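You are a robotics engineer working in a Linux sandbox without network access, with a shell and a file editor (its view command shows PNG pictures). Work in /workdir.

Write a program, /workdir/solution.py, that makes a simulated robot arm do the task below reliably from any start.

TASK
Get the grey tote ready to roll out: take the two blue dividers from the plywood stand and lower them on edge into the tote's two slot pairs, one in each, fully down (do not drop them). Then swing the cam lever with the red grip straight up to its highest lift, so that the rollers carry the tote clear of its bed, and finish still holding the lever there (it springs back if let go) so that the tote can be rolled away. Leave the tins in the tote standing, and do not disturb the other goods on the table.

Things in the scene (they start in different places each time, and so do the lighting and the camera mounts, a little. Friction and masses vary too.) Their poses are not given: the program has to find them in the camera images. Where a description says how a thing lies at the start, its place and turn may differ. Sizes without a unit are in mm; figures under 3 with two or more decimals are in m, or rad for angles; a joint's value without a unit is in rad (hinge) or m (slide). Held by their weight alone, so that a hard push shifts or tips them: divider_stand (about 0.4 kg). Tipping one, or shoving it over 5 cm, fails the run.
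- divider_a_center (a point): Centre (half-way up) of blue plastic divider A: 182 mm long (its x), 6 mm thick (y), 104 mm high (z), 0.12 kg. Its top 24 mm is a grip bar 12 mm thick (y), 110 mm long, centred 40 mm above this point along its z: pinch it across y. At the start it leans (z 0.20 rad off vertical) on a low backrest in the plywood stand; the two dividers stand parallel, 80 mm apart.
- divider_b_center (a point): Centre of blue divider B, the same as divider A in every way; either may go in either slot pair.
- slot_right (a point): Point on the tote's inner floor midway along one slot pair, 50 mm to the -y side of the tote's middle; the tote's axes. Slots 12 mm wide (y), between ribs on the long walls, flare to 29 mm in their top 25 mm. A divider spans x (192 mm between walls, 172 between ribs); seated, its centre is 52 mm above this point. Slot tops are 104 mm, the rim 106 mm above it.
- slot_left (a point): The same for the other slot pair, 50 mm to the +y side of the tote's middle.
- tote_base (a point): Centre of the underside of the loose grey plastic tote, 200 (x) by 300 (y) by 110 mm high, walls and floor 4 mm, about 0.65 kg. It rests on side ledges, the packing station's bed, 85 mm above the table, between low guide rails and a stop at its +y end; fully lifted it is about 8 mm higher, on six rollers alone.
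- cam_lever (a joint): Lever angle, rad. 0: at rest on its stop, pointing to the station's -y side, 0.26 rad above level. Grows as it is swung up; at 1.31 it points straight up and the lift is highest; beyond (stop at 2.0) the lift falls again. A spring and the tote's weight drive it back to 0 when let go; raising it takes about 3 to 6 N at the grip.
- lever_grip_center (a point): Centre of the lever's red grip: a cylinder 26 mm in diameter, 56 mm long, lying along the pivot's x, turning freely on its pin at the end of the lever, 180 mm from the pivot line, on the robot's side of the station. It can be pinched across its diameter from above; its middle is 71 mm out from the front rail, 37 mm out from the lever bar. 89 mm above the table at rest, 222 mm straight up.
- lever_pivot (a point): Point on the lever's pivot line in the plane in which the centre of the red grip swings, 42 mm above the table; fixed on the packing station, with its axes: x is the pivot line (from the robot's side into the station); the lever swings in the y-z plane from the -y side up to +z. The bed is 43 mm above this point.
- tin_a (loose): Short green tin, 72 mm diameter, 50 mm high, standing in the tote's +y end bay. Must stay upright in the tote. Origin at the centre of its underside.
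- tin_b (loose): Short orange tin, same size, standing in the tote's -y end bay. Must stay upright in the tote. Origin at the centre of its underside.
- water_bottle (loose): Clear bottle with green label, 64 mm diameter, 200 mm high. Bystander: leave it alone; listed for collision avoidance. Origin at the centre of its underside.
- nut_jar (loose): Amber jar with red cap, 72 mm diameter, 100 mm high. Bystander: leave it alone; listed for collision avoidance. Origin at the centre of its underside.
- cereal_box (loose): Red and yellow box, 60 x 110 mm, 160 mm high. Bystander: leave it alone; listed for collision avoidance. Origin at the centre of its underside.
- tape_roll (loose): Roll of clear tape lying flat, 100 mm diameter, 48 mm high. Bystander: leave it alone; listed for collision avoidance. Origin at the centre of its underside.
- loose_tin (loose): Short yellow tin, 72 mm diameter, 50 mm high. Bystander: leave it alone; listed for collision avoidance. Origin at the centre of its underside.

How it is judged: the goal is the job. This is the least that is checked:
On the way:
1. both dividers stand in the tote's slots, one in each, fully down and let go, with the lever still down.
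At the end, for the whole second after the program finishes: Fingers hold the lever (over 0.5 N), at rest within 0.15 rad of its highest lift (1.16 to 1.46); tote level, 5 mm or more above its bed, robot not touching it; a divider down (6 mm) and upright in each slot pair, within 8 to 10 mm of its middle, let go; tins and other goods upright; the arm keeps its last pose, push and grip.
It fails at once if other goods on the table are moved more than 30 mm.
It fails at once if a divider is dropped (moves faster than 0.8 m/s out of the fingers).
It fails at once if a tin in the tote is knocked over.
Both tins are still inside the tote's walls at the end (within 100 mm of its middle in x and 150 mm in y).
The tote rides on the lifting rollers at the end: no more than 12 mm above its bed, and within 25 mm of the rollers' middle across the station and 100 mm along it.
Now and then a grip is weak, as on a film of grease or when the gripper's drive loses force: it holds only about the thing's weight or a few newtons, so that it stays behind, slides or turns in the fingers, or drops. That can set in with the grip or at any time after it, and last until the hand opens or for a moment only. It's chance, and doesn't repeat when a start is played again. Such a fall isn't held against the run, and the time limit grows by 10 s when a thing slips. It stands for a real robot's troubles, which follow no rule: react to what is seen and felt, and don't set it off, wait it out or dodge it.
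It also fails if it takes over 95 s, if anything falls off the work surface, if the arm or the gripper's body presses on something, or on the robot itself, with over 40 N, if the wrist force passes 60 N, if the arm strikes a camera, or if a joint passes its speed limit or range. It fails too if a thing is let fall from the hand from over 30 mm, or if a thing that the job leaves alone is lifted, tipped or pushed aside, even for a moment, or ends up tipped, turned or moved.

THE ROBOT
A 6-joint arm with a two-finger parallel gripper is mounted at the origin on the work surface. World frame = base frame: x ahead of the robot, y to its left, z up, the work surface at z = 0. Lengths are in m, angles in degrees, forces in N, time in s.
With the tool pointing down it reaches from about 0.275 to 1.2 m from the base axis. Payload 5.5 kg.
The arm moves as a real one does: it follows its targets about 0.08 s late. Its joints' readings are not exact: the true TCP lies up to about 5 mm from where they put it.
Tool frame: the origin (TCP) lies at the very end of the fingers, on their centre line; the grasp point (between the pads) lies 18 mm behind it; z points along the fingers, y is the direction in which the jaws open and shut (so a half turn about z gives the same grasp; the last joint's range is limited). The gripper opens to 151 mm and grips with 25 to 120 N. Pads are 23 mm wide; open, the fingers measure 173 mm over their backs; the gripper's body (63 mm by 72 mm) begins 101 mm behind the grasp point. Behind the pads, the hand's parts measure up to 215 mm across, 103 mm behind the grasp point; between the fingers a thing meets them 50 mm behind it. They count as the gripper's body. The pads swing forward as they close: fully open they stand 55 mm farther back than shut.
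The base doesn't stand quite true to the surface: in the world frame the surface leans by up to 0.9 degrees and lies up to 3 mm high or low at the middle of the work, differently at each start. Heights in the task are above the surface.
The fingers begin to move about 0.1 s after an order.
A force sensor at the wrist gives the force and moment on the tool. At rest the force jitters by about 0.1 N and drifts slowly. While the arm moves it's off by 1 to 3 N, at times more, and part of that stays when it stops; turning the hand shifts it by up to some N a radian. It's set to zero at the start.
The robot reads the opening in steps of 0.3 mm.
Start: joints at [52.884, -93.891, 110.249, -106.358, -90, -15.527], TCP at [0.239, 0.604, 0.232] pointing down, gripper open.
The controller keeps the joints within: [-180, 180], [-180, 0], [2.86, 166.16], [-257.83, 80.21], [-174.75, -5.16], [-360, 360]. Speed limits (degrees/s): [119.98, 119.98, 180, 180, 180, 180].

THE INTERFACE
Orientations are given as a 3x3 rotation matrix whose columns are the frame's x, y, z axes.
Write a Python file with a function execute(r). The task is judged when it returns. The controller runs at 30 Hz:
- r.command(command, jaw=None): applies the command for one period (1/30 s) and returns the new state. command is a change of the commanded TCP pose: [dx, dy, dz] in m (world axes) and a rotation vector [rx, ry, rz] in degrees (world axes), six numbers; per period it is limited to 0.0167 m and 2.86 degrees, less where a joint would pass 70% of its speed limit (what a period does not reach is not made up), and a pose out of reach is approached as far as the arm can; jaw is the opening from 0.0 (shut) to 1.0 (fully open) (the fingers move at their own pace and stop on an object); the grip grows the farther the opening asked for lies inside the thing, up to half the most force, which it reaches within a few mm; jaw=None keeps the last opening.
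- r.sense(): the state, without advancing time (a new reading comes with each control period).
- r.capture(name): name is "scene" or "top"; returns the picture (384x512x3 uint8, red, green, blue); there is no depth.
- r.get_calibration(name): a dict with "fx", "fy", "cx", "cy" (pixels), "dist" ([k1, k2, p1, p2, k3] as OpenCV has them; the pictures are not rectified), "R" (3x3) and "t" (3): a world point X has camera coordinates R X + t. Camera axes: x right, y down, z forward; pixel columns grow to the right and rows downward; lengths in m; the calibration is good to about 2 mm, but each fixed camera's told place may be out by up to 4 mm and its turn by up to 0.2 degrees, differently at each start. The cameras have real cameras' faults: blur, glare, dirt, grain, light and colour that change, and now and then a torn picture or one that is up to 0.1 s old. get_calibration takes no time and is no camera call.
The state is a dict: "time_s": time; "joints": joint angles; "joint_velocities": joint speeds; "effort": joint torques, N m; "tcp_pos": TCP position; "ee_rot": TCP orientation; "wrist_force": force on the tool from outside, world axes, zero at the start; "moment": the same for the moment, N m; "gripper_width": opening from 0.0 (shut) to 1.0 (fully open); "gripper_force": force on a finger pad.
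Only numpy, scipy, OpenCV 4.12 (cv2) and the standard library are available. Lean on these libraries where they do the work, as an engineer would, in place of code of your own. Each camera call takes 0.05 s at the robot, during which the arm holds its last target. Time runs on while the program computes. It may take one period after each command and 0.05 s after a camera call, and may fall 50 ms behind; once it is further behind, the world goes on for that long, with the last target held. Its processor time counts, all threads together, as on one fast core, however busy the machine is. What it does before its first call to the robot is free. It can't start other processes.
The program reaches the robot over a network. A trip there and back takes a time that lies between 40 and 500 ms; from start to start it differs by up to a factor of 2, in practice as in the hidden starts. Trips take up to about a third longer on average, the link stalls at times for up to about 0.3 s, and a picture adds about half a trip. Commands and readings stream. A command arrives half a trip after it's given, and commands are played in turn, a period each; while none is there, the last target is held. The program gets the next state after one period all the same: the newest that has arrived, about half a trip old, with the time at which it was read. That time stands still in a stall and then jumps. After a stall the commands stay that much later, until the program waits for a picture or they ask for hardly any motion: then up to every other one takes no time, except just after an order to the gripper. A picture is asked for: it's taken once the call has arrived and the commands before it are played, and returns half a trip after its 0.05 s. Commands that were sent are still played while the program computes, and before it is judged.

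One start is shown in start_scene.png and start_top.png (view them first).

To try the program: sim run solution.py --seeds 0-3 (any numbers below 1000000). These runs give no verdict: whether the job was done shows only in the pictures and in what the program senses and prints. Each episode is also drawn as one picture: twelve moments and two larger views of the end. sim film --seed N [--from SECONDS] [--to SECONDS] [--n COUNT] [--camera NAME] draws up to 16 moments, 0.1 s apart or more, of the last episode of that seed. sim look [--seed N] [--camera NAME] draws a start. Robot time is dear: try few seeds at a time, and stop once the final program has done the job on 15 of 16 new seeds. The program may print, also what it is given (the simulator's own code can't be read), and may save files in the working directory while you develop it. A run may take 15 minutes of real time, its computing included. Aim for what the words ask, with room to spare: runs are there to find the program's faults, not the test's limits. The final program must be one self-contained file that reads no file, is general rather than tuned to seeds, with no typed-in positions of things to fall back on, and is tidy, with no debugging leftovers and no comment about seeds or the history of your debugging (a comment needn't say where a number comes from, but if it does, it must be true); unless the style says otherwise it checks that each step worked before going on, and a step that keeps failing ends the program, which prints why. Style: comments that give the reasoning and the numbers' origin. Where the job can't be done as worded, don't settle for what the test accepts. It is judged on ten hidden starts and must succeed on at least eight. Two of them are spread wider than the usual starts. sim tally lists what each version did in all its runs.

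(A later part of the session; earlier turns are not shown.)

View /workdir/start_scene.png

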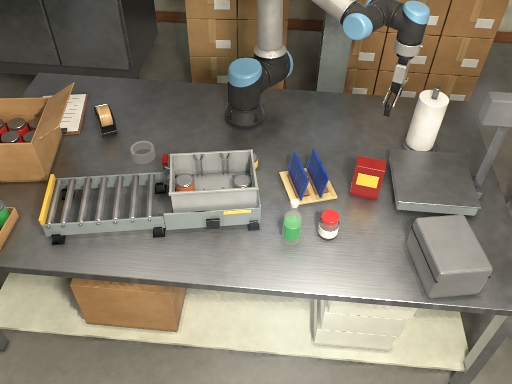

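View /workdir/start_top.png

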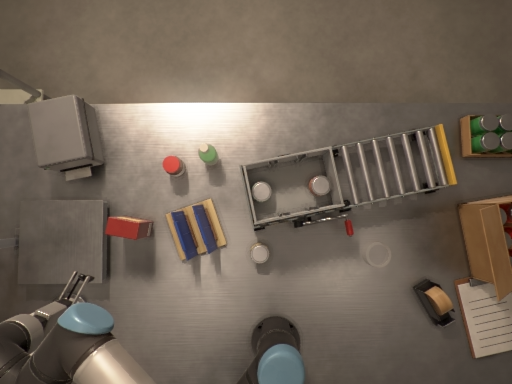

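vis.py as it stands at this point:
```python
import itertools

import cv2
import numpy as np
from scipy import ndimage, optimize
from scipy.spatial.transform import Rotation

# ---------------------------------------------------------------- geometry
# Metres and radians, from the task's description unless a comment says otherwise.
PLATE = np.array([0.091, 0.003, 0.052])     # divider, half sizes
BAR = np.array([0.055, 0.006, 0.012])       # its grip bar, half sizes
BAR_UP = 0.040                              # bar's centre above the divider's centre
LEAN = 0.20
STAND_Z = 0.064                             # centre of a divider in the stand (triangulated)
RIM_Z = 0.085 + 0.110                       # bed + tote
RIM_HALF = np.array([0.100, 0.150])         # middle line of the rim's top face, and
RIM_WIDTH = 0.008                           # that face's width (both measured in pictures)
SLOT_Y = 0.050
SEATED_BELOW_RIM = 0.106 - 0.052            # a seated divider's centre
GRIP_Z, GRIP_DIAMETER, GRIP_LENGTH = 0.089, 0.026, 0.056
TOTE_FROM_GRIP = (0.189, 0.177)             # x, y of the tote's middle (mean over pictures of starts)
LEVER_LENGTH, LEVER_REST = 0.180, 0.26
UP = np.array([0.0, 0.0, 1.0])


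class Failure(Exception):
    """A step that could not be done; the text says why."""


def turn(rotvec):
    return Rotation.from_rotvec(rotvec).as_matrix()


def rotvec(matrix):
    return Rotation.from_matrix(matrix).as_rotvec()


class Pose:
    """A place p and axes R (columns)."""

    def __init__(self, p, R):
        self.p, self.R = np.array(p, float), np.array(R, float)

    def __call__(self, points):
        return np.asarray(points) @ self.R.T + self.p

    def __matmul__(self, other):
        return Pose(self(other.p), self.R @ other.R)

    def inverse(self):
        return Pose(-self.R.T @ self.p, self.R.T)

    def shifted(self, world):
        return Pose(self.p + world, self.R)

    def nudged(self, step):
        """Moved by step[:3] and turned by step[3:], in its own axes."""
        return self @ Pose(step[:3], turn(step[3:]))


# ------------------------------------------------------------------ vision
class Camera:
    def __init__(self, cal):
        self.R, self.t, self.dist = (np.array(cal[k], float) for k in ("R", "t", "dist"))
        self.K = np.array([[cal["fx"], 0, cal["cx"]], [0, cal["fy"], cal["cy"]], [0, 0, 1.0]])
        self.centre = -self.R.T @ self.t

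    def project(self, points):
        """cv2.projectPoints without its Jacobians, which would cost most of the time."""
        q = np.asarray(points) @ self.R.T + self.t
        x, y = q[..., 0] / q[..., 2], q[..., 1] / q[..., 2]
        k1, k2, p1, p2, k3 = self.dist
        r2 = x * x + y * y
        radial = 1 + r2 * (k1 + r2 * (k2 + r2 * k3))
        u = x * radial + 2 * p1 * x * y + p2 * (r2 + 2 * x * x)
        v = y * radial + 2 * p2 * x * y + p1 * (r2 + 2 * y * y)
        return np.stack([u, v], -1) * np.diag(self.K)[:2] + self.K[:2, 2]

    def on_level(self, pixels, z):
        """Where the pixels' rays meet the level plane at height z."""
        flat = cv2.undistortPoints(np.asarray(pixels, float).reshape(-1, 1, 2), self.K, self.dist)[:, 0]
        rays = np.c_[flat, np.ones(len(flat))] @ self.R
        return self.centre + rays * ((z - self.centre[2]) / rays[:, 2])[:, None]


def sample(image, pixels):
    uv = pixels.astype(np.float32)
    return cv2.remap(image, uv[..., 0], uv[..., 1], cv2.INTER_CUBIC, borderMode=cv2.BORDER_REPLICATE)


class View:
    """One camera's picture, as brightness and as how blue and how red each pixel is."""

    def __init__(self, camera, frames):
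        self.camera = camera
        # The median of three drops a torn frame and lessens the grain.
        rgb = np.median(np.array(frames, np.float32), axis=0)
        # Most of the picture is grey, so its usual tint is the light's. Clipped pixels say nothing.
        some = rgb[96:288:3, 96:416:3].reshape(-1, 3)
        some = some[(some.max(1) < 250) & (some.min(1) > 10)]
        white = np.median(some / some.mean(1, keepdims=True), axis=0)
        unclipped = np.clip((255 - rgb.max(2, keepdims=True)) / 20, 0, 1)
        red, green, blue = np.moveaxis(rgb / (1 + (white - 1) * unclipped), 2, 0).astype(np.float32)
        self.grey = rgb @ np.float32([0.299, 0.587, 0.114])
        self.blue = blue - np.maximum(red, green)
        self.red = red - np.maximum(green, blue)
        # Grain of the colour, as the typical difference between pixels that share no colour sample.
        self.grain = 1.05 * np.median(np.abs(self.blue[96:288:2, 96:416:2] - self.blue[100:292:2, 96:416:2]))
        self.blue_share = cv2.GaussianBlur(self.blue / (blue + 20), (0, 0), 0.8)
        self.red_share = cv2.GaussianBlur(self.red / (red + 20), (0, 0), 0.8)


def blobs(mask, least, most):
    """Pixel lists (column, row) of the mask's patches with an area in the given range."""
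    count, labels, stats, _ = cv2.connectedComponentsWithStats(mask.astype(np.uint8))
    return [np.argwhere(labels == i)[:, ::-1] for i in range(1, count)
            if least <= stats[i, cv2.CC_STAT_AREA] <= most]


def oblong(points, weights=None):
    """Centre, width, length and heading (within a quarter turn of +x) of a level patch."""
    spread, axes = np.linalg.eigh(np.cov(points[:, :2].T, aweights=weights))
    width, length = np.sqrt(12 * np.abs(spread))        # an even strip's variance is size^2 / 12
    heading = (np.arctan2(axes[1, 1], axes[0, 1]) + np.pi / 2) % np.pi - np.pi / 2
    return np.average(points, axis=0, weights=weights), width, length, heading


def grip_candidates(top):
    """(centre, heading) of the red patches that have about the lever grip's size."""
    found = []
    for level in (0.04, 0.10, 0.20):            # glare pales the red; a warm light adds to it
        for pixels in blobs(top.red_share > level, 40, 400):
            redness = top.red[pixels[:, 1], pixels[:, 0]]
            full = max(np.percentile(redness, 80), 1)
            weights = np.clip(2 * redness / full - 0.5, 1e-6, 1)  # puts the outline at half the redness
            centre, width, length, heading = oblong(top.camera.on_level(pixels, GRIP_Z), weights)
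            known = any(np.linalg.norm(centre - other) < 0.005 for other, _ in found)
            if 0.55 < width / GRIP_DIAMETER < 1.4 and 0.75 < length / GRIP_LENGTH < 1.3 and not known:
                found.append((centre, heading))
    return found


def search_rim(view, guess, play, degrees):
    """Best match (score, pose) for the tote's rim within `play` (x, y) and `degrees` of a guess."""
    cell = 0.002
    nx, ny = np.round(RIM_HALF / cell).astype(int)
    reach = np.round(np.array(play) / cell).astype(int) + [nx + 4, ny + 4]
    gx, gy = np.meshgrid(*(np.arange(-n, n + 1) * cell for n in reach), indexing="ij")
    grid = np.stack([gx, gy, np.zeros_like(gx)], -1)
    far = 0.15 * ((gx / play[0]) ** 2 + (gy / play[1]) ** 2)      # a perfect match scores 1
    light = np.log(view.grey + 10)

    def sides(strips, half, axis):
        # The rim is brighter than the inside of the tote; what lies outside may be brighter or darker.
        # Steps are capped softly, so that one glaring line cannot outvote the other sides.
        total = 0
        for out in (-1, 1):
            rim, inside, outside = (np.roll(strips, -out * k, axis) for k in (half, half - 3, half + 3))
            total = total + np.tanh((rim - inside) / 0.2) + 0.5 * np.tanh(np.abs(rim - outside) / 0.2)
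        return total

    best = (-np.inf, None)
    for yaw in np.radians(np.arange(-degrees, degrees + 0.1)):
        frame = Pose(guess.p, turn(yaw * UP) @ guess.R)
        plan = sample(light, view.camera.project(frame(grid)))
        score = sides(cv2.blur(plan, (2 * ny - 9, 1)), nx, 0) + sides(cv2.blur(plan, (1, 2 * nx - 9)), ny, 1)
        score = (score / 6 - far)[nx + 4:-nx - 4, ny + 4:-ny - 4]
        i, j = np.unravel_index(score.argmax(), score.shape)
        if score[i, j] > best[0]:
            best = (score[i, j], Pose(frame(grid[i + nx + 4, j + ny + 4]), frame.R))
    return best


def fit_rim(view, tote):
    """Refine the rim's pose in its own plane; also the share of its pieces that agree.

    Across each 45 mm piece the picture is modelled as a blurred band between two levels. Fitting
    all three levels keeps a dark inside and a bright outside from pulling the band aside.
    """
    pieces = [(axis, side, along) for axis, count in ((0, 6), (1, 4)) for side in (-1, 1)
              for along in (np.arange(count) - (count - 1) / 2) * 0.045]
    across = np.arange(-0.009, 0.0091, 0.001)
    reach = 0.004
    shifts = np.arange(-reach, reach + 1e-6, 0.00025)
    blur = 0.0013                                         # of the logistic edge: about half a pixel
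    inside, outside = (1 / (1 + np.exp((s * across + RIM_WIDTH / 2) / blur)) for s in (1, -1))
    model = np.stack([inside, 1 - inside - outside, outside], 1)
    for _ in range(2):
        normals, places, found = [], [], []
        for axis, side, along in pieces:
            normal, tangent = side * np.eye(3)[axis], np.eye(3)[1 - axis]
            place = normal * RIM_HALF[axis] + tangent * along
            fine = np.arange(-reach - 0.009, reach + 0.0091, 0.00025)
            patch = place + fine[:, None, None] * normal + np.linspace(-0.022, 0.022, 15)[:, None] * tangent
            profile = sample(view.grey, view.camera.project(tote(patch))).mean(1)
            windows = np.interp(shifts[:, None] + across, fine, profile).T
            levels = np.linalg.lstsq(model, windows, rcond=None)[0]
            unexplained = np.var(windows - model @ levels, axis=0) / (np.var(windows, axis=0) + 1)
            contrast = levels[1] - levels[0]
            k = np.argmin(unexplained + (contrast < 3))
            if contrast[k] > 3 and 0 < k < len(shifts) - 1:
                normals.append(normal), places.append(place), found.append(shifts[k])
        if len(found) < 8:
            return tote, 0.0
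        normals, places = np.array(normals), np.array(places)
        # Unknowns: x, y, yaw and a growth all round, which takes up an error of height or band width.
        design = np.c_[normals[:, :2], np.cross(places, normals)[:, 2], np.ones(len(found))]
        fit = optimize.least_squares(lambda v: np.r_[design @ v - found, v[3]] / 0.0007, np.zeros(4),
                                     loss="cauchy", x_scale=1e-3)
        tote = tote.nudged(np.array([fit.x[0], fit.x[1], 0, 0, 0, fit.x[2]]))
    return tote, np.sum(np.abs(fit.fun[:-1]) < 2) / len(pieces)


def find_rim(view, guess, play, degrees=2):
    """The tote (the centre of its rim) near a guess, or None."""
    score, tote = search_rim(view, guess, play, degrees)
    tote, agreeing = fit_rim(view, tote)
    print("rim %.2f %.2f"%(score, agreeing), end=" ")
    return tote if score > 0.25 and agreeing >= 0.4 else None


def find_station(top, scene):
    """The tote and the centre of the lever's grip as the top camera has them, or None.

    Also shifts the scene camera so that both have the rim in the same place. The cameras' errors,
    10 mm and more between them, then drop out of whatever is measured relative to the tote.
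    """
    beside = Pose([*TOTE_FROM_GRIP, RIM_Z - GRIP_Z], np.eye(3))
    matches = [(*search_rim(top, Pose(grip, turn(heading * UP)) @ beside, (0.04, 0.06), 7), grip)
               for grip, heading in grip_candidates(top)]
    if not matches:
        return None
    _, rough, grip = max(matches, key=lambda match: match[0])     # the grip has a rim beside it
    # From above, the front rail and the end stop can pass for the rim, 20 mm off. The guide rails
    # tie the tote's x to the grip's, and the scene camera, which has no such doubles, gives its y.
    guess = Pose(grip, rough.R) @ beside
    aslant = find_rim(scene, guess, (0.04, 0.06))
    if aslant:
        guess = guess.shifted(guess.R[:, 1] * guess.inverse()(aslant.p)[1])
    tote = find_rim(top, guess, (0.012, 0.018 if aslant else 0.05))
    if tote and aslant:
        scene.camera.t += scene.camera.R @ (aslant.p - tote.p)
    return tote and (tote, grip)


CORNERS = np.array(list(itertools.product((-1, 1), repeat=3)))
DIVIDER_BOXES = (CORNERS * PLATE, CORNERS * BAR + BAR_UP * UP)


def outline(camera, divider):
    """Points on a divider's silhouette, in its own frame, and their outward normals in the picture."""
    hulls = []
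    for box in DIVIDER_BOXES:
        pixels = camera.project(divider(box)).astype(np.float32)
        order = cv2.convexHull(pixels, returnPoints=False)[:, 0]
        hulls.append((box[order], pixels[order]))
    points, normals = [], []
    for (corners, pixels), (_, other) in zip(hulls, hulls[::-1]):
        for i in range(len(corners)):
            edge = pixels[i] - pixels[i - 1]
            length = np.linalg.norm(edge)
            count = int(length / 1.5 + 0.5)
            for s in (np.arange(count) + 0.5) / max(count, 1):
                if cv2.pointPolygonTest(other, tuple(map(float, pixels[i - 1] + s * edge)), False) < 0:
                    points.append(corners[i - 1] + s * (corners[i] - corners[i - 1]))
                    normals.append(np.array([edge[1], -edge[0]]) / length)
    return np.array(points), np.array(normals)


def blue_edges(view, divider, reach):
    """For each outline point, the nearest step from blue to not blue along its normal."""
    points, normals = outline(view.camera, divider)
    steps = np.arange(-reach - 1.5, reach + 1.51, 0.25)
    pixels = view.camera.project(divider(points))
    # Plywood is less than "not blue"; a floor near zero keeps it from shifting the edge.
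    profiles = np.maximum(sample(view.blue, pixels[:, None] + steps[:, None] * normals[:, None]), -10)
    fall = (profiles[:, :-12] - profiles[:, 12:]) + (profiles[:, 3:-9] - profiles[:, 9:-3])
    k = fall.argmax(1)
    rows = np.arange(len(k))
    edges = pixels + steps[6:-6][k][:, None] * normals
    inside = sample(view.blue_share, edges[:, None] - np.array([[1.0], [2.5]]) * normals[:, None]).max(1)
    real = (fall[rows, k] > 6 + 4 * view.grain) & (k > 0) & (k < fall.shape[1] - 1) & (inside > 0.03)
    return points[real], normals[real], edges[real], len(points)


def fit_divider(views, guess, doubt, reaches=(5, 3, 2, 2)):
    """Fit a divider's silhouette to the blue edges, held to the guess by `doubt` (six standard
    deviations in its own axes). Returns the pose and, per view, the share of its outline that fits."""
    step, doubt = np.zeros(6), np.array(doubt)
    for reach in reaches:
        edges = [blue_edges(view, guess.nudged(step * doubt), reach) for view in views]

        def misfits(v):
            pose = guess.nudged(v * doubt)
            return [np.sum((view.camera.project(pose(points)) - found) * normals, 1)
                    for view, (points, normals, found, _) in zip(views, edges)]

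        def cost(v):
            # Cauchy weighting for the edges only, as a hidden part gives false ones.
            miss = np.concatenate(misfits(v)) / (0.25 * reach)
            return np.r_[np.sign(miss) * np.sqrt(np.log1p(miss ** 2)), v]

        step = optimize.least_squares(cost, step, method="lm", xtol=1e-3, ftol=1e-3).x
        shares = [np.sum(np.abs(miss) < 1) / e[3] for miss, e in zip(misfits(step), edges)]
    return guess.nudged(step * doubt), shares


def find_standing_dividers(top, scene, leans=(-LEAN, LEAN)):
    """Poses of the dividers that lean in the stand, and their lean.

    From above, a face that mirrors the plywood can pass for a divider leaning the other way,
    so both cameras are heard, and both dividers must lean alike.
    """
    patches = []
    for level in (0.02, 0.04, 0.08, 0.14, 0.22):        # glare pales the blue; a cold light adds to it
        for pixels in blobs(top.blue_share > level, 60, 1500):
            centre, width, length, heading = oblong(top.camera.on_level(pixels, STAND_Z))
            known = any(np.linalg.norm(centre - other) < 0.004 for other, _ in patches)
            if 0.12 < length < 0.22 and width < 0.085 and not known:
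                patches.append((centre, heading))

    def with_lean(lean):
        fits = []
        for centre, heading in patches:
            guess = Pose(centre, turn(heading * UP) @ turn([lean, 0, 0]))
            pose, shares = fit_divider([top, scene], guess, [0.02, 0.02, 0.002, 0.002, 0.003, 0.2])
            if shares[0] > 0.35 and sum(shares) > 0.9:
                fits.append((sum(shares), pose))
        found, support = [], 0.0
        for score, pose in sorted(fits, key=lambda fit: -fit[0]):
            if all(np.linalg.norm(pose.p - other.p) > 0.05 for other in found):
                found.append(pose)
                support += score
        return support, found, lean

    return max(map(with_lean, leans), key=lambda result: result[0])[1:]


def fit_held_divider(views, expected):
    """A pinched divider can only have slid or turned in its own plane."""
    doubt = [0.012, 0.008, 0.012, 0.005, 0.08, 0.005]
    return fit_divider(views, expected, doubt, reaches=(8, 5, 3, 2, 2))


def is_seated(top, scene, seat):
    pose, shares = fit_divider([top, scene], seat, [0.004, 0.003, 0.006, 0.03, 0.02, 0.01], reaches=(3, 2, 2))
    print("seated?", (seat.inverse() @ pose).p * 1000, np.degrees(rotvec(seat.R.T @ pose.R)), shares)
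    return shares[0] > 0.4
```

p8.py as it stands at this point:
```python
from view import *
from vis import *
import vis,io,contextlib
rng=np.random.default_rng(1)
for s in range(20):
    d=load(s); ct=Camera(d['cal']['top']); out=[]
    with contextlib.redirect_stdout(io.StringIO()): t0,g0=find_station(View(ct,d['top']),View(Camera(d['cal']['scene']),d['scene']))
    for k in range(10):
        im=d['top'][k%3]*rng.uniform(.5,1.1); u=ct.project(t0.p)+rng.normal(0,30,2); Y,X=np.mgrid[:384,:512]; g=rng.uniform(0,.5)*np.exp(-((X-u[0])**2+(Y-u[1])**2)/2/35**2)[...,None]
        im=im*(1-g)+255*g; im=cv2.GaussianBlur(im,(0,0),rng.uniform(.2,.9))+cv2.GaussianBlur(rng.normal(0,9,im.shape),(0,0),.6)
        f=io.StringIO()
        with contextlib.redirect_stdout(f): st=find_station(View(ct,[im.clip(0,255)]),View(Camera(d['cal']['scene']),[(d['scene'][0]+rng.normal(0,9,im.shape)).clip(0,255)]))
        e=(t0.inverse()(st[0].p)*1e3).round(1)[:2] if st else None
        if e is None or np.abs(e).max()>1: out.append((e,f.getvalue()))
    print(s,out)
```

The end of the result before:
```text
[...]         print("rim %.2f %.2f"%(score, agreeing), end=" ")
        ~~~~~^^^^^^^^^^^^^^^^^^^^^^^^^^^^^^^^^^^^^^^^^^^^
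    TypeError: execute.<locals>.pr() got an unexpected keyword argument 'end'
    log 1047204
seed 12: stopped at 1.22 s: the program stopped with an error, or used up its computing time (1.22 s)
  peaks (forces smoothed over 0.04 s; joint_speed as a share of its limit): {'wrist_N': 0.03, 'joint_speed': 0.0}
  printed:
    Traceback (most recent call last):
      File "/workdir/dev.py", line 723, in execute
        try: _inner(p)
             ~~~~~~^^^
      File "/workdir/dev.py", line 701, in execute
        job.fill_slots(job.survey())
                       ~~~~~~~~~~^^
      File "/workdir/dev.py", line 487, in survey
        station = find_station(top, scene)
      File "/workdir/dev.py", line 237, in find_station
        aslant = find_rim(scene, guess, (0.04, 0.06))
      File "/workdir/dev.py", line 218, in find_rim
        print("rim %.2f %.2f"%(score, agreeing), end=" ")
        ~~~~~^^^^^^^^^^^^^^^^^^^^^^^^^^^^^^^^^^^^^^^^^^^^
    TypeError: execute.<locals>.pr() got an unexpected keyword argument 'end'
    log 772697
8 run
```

```bash
cd /workdir; sed -i 's/def pr(\*a)/def pr(*a,**k)/' logw.py; python3 - <<'E'
s=open('vis.py').read()
s=s.replace("+ [nx + 4, ny + 4]","+ [nx + 4, ny + 14]")
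s=s.replace('''        score = (score / 6 - far)[nx + 4:-nx - 4, ny + 4:-ny - 4]
''','''        # The long sides must stop at the corners, or the station's end stop passes for an end wall.
        bits = sides(cv2.blur(plan, (9, 1)), nx, 0)
        corners = sum(np.roll(bits, out * (ny - 7), 1) - np.roll(bits, out * (ny + 8), 1) for out in (-1, 1))
        score = ((score + 0.5 * corners) / 9 - far)[nx + 4:-nx - 4, ny + 14:-ny - 14]
''').replace("grid[i + nx + 4, j + ny + 4]","grid[i + nx + 4, j + ny + 14]")
s=s.replace('''    # From above, the front rail and the end stop can pass for the rim, 20 mm off. The guide rails
    # tie the tote's x to the grip's, and the scene camera, which has no such doubles, gives its y.
    guess = Pose(grip, rough.R) @ beside
    aslant = find_rim(scene, guess, (0.04, 0.06))
    if aslant:
        guess = guess.shifted(guess.R[:, 1] * guess.inverse()(aslant.p)[1])
    tote = find_rim(top, guess, (0.012, 0.018 if aslant else 0.05))
    if tote and aslant:
''','''    # Look again, with the rim's better heading. The front rail, 20 mm off, can pass for the rim,
    # but the guide rails keep the tote's x within a few mm of its usual distance from the grip.
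    tote = find_rim(top, Pose(grip, rough.R) @ beside, (0.012, 0.05))
    aslant = tote and find_rim(scene, tote, (0.03, 0.018))
    if aslant:
''').replace("score > 0.25 and","score > 0.2 and")
open('vis.py','w').write(s)
s=open('p8.py').read()
s=s.replace("t0,g0=find_station(View(ct,d['top']),View(Camera(d['cal']['scene']),d['scene']))","c0=Camera(d['cal']['scene']); t0,g0=find_station(View(ct,d['top']),View(c0,d['scene']))").replace("st=find_station(View(ct,[im.clip(0,255)]),View(Camera(d['cal']['scene']),","c1=Camera(d['cal']['scene']); st=find_station(View(ct,[im.clip(0,255)]),View(c1,").replace("np.abs(e).max()>1:","np.abs(e).max()>1 or np.linalg.norm(c0.t-c1.t)>.003:").replace("range(10)","range(20)").replace("(e,f.getvalue())","(e,(c0.t-c1.t).round(3),f.getvalue())").replace("print(s,out)","print(s,(t0.inverse()(g0)*1e3).round()[:2],out)")
open('p8.py','w').write(s)
E
python3 p8.py
```

```text
0 [-193. -183.] []
1 [-191. -175.] []
2 [-187. -182.] []
3 [-186. -175.] []
4 [-190. -176.] []
5 [-184. -173.] []
6 [-194. -179.] []
7 [-190. -181.] []
8 [-192. -176.] []
9 [-194. -184.] []
10 [-192. -166.] []
11 [-185. -187.] []
12 [-187. -173.] []
13 [-186. -187.] []
14 [-192. -178.] []
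15 [-188. -169.] []
16 [-193. -167.] []
17 [-186. -171.] []
18 [-190. -176.] []
19 [-189. -179.] []
```

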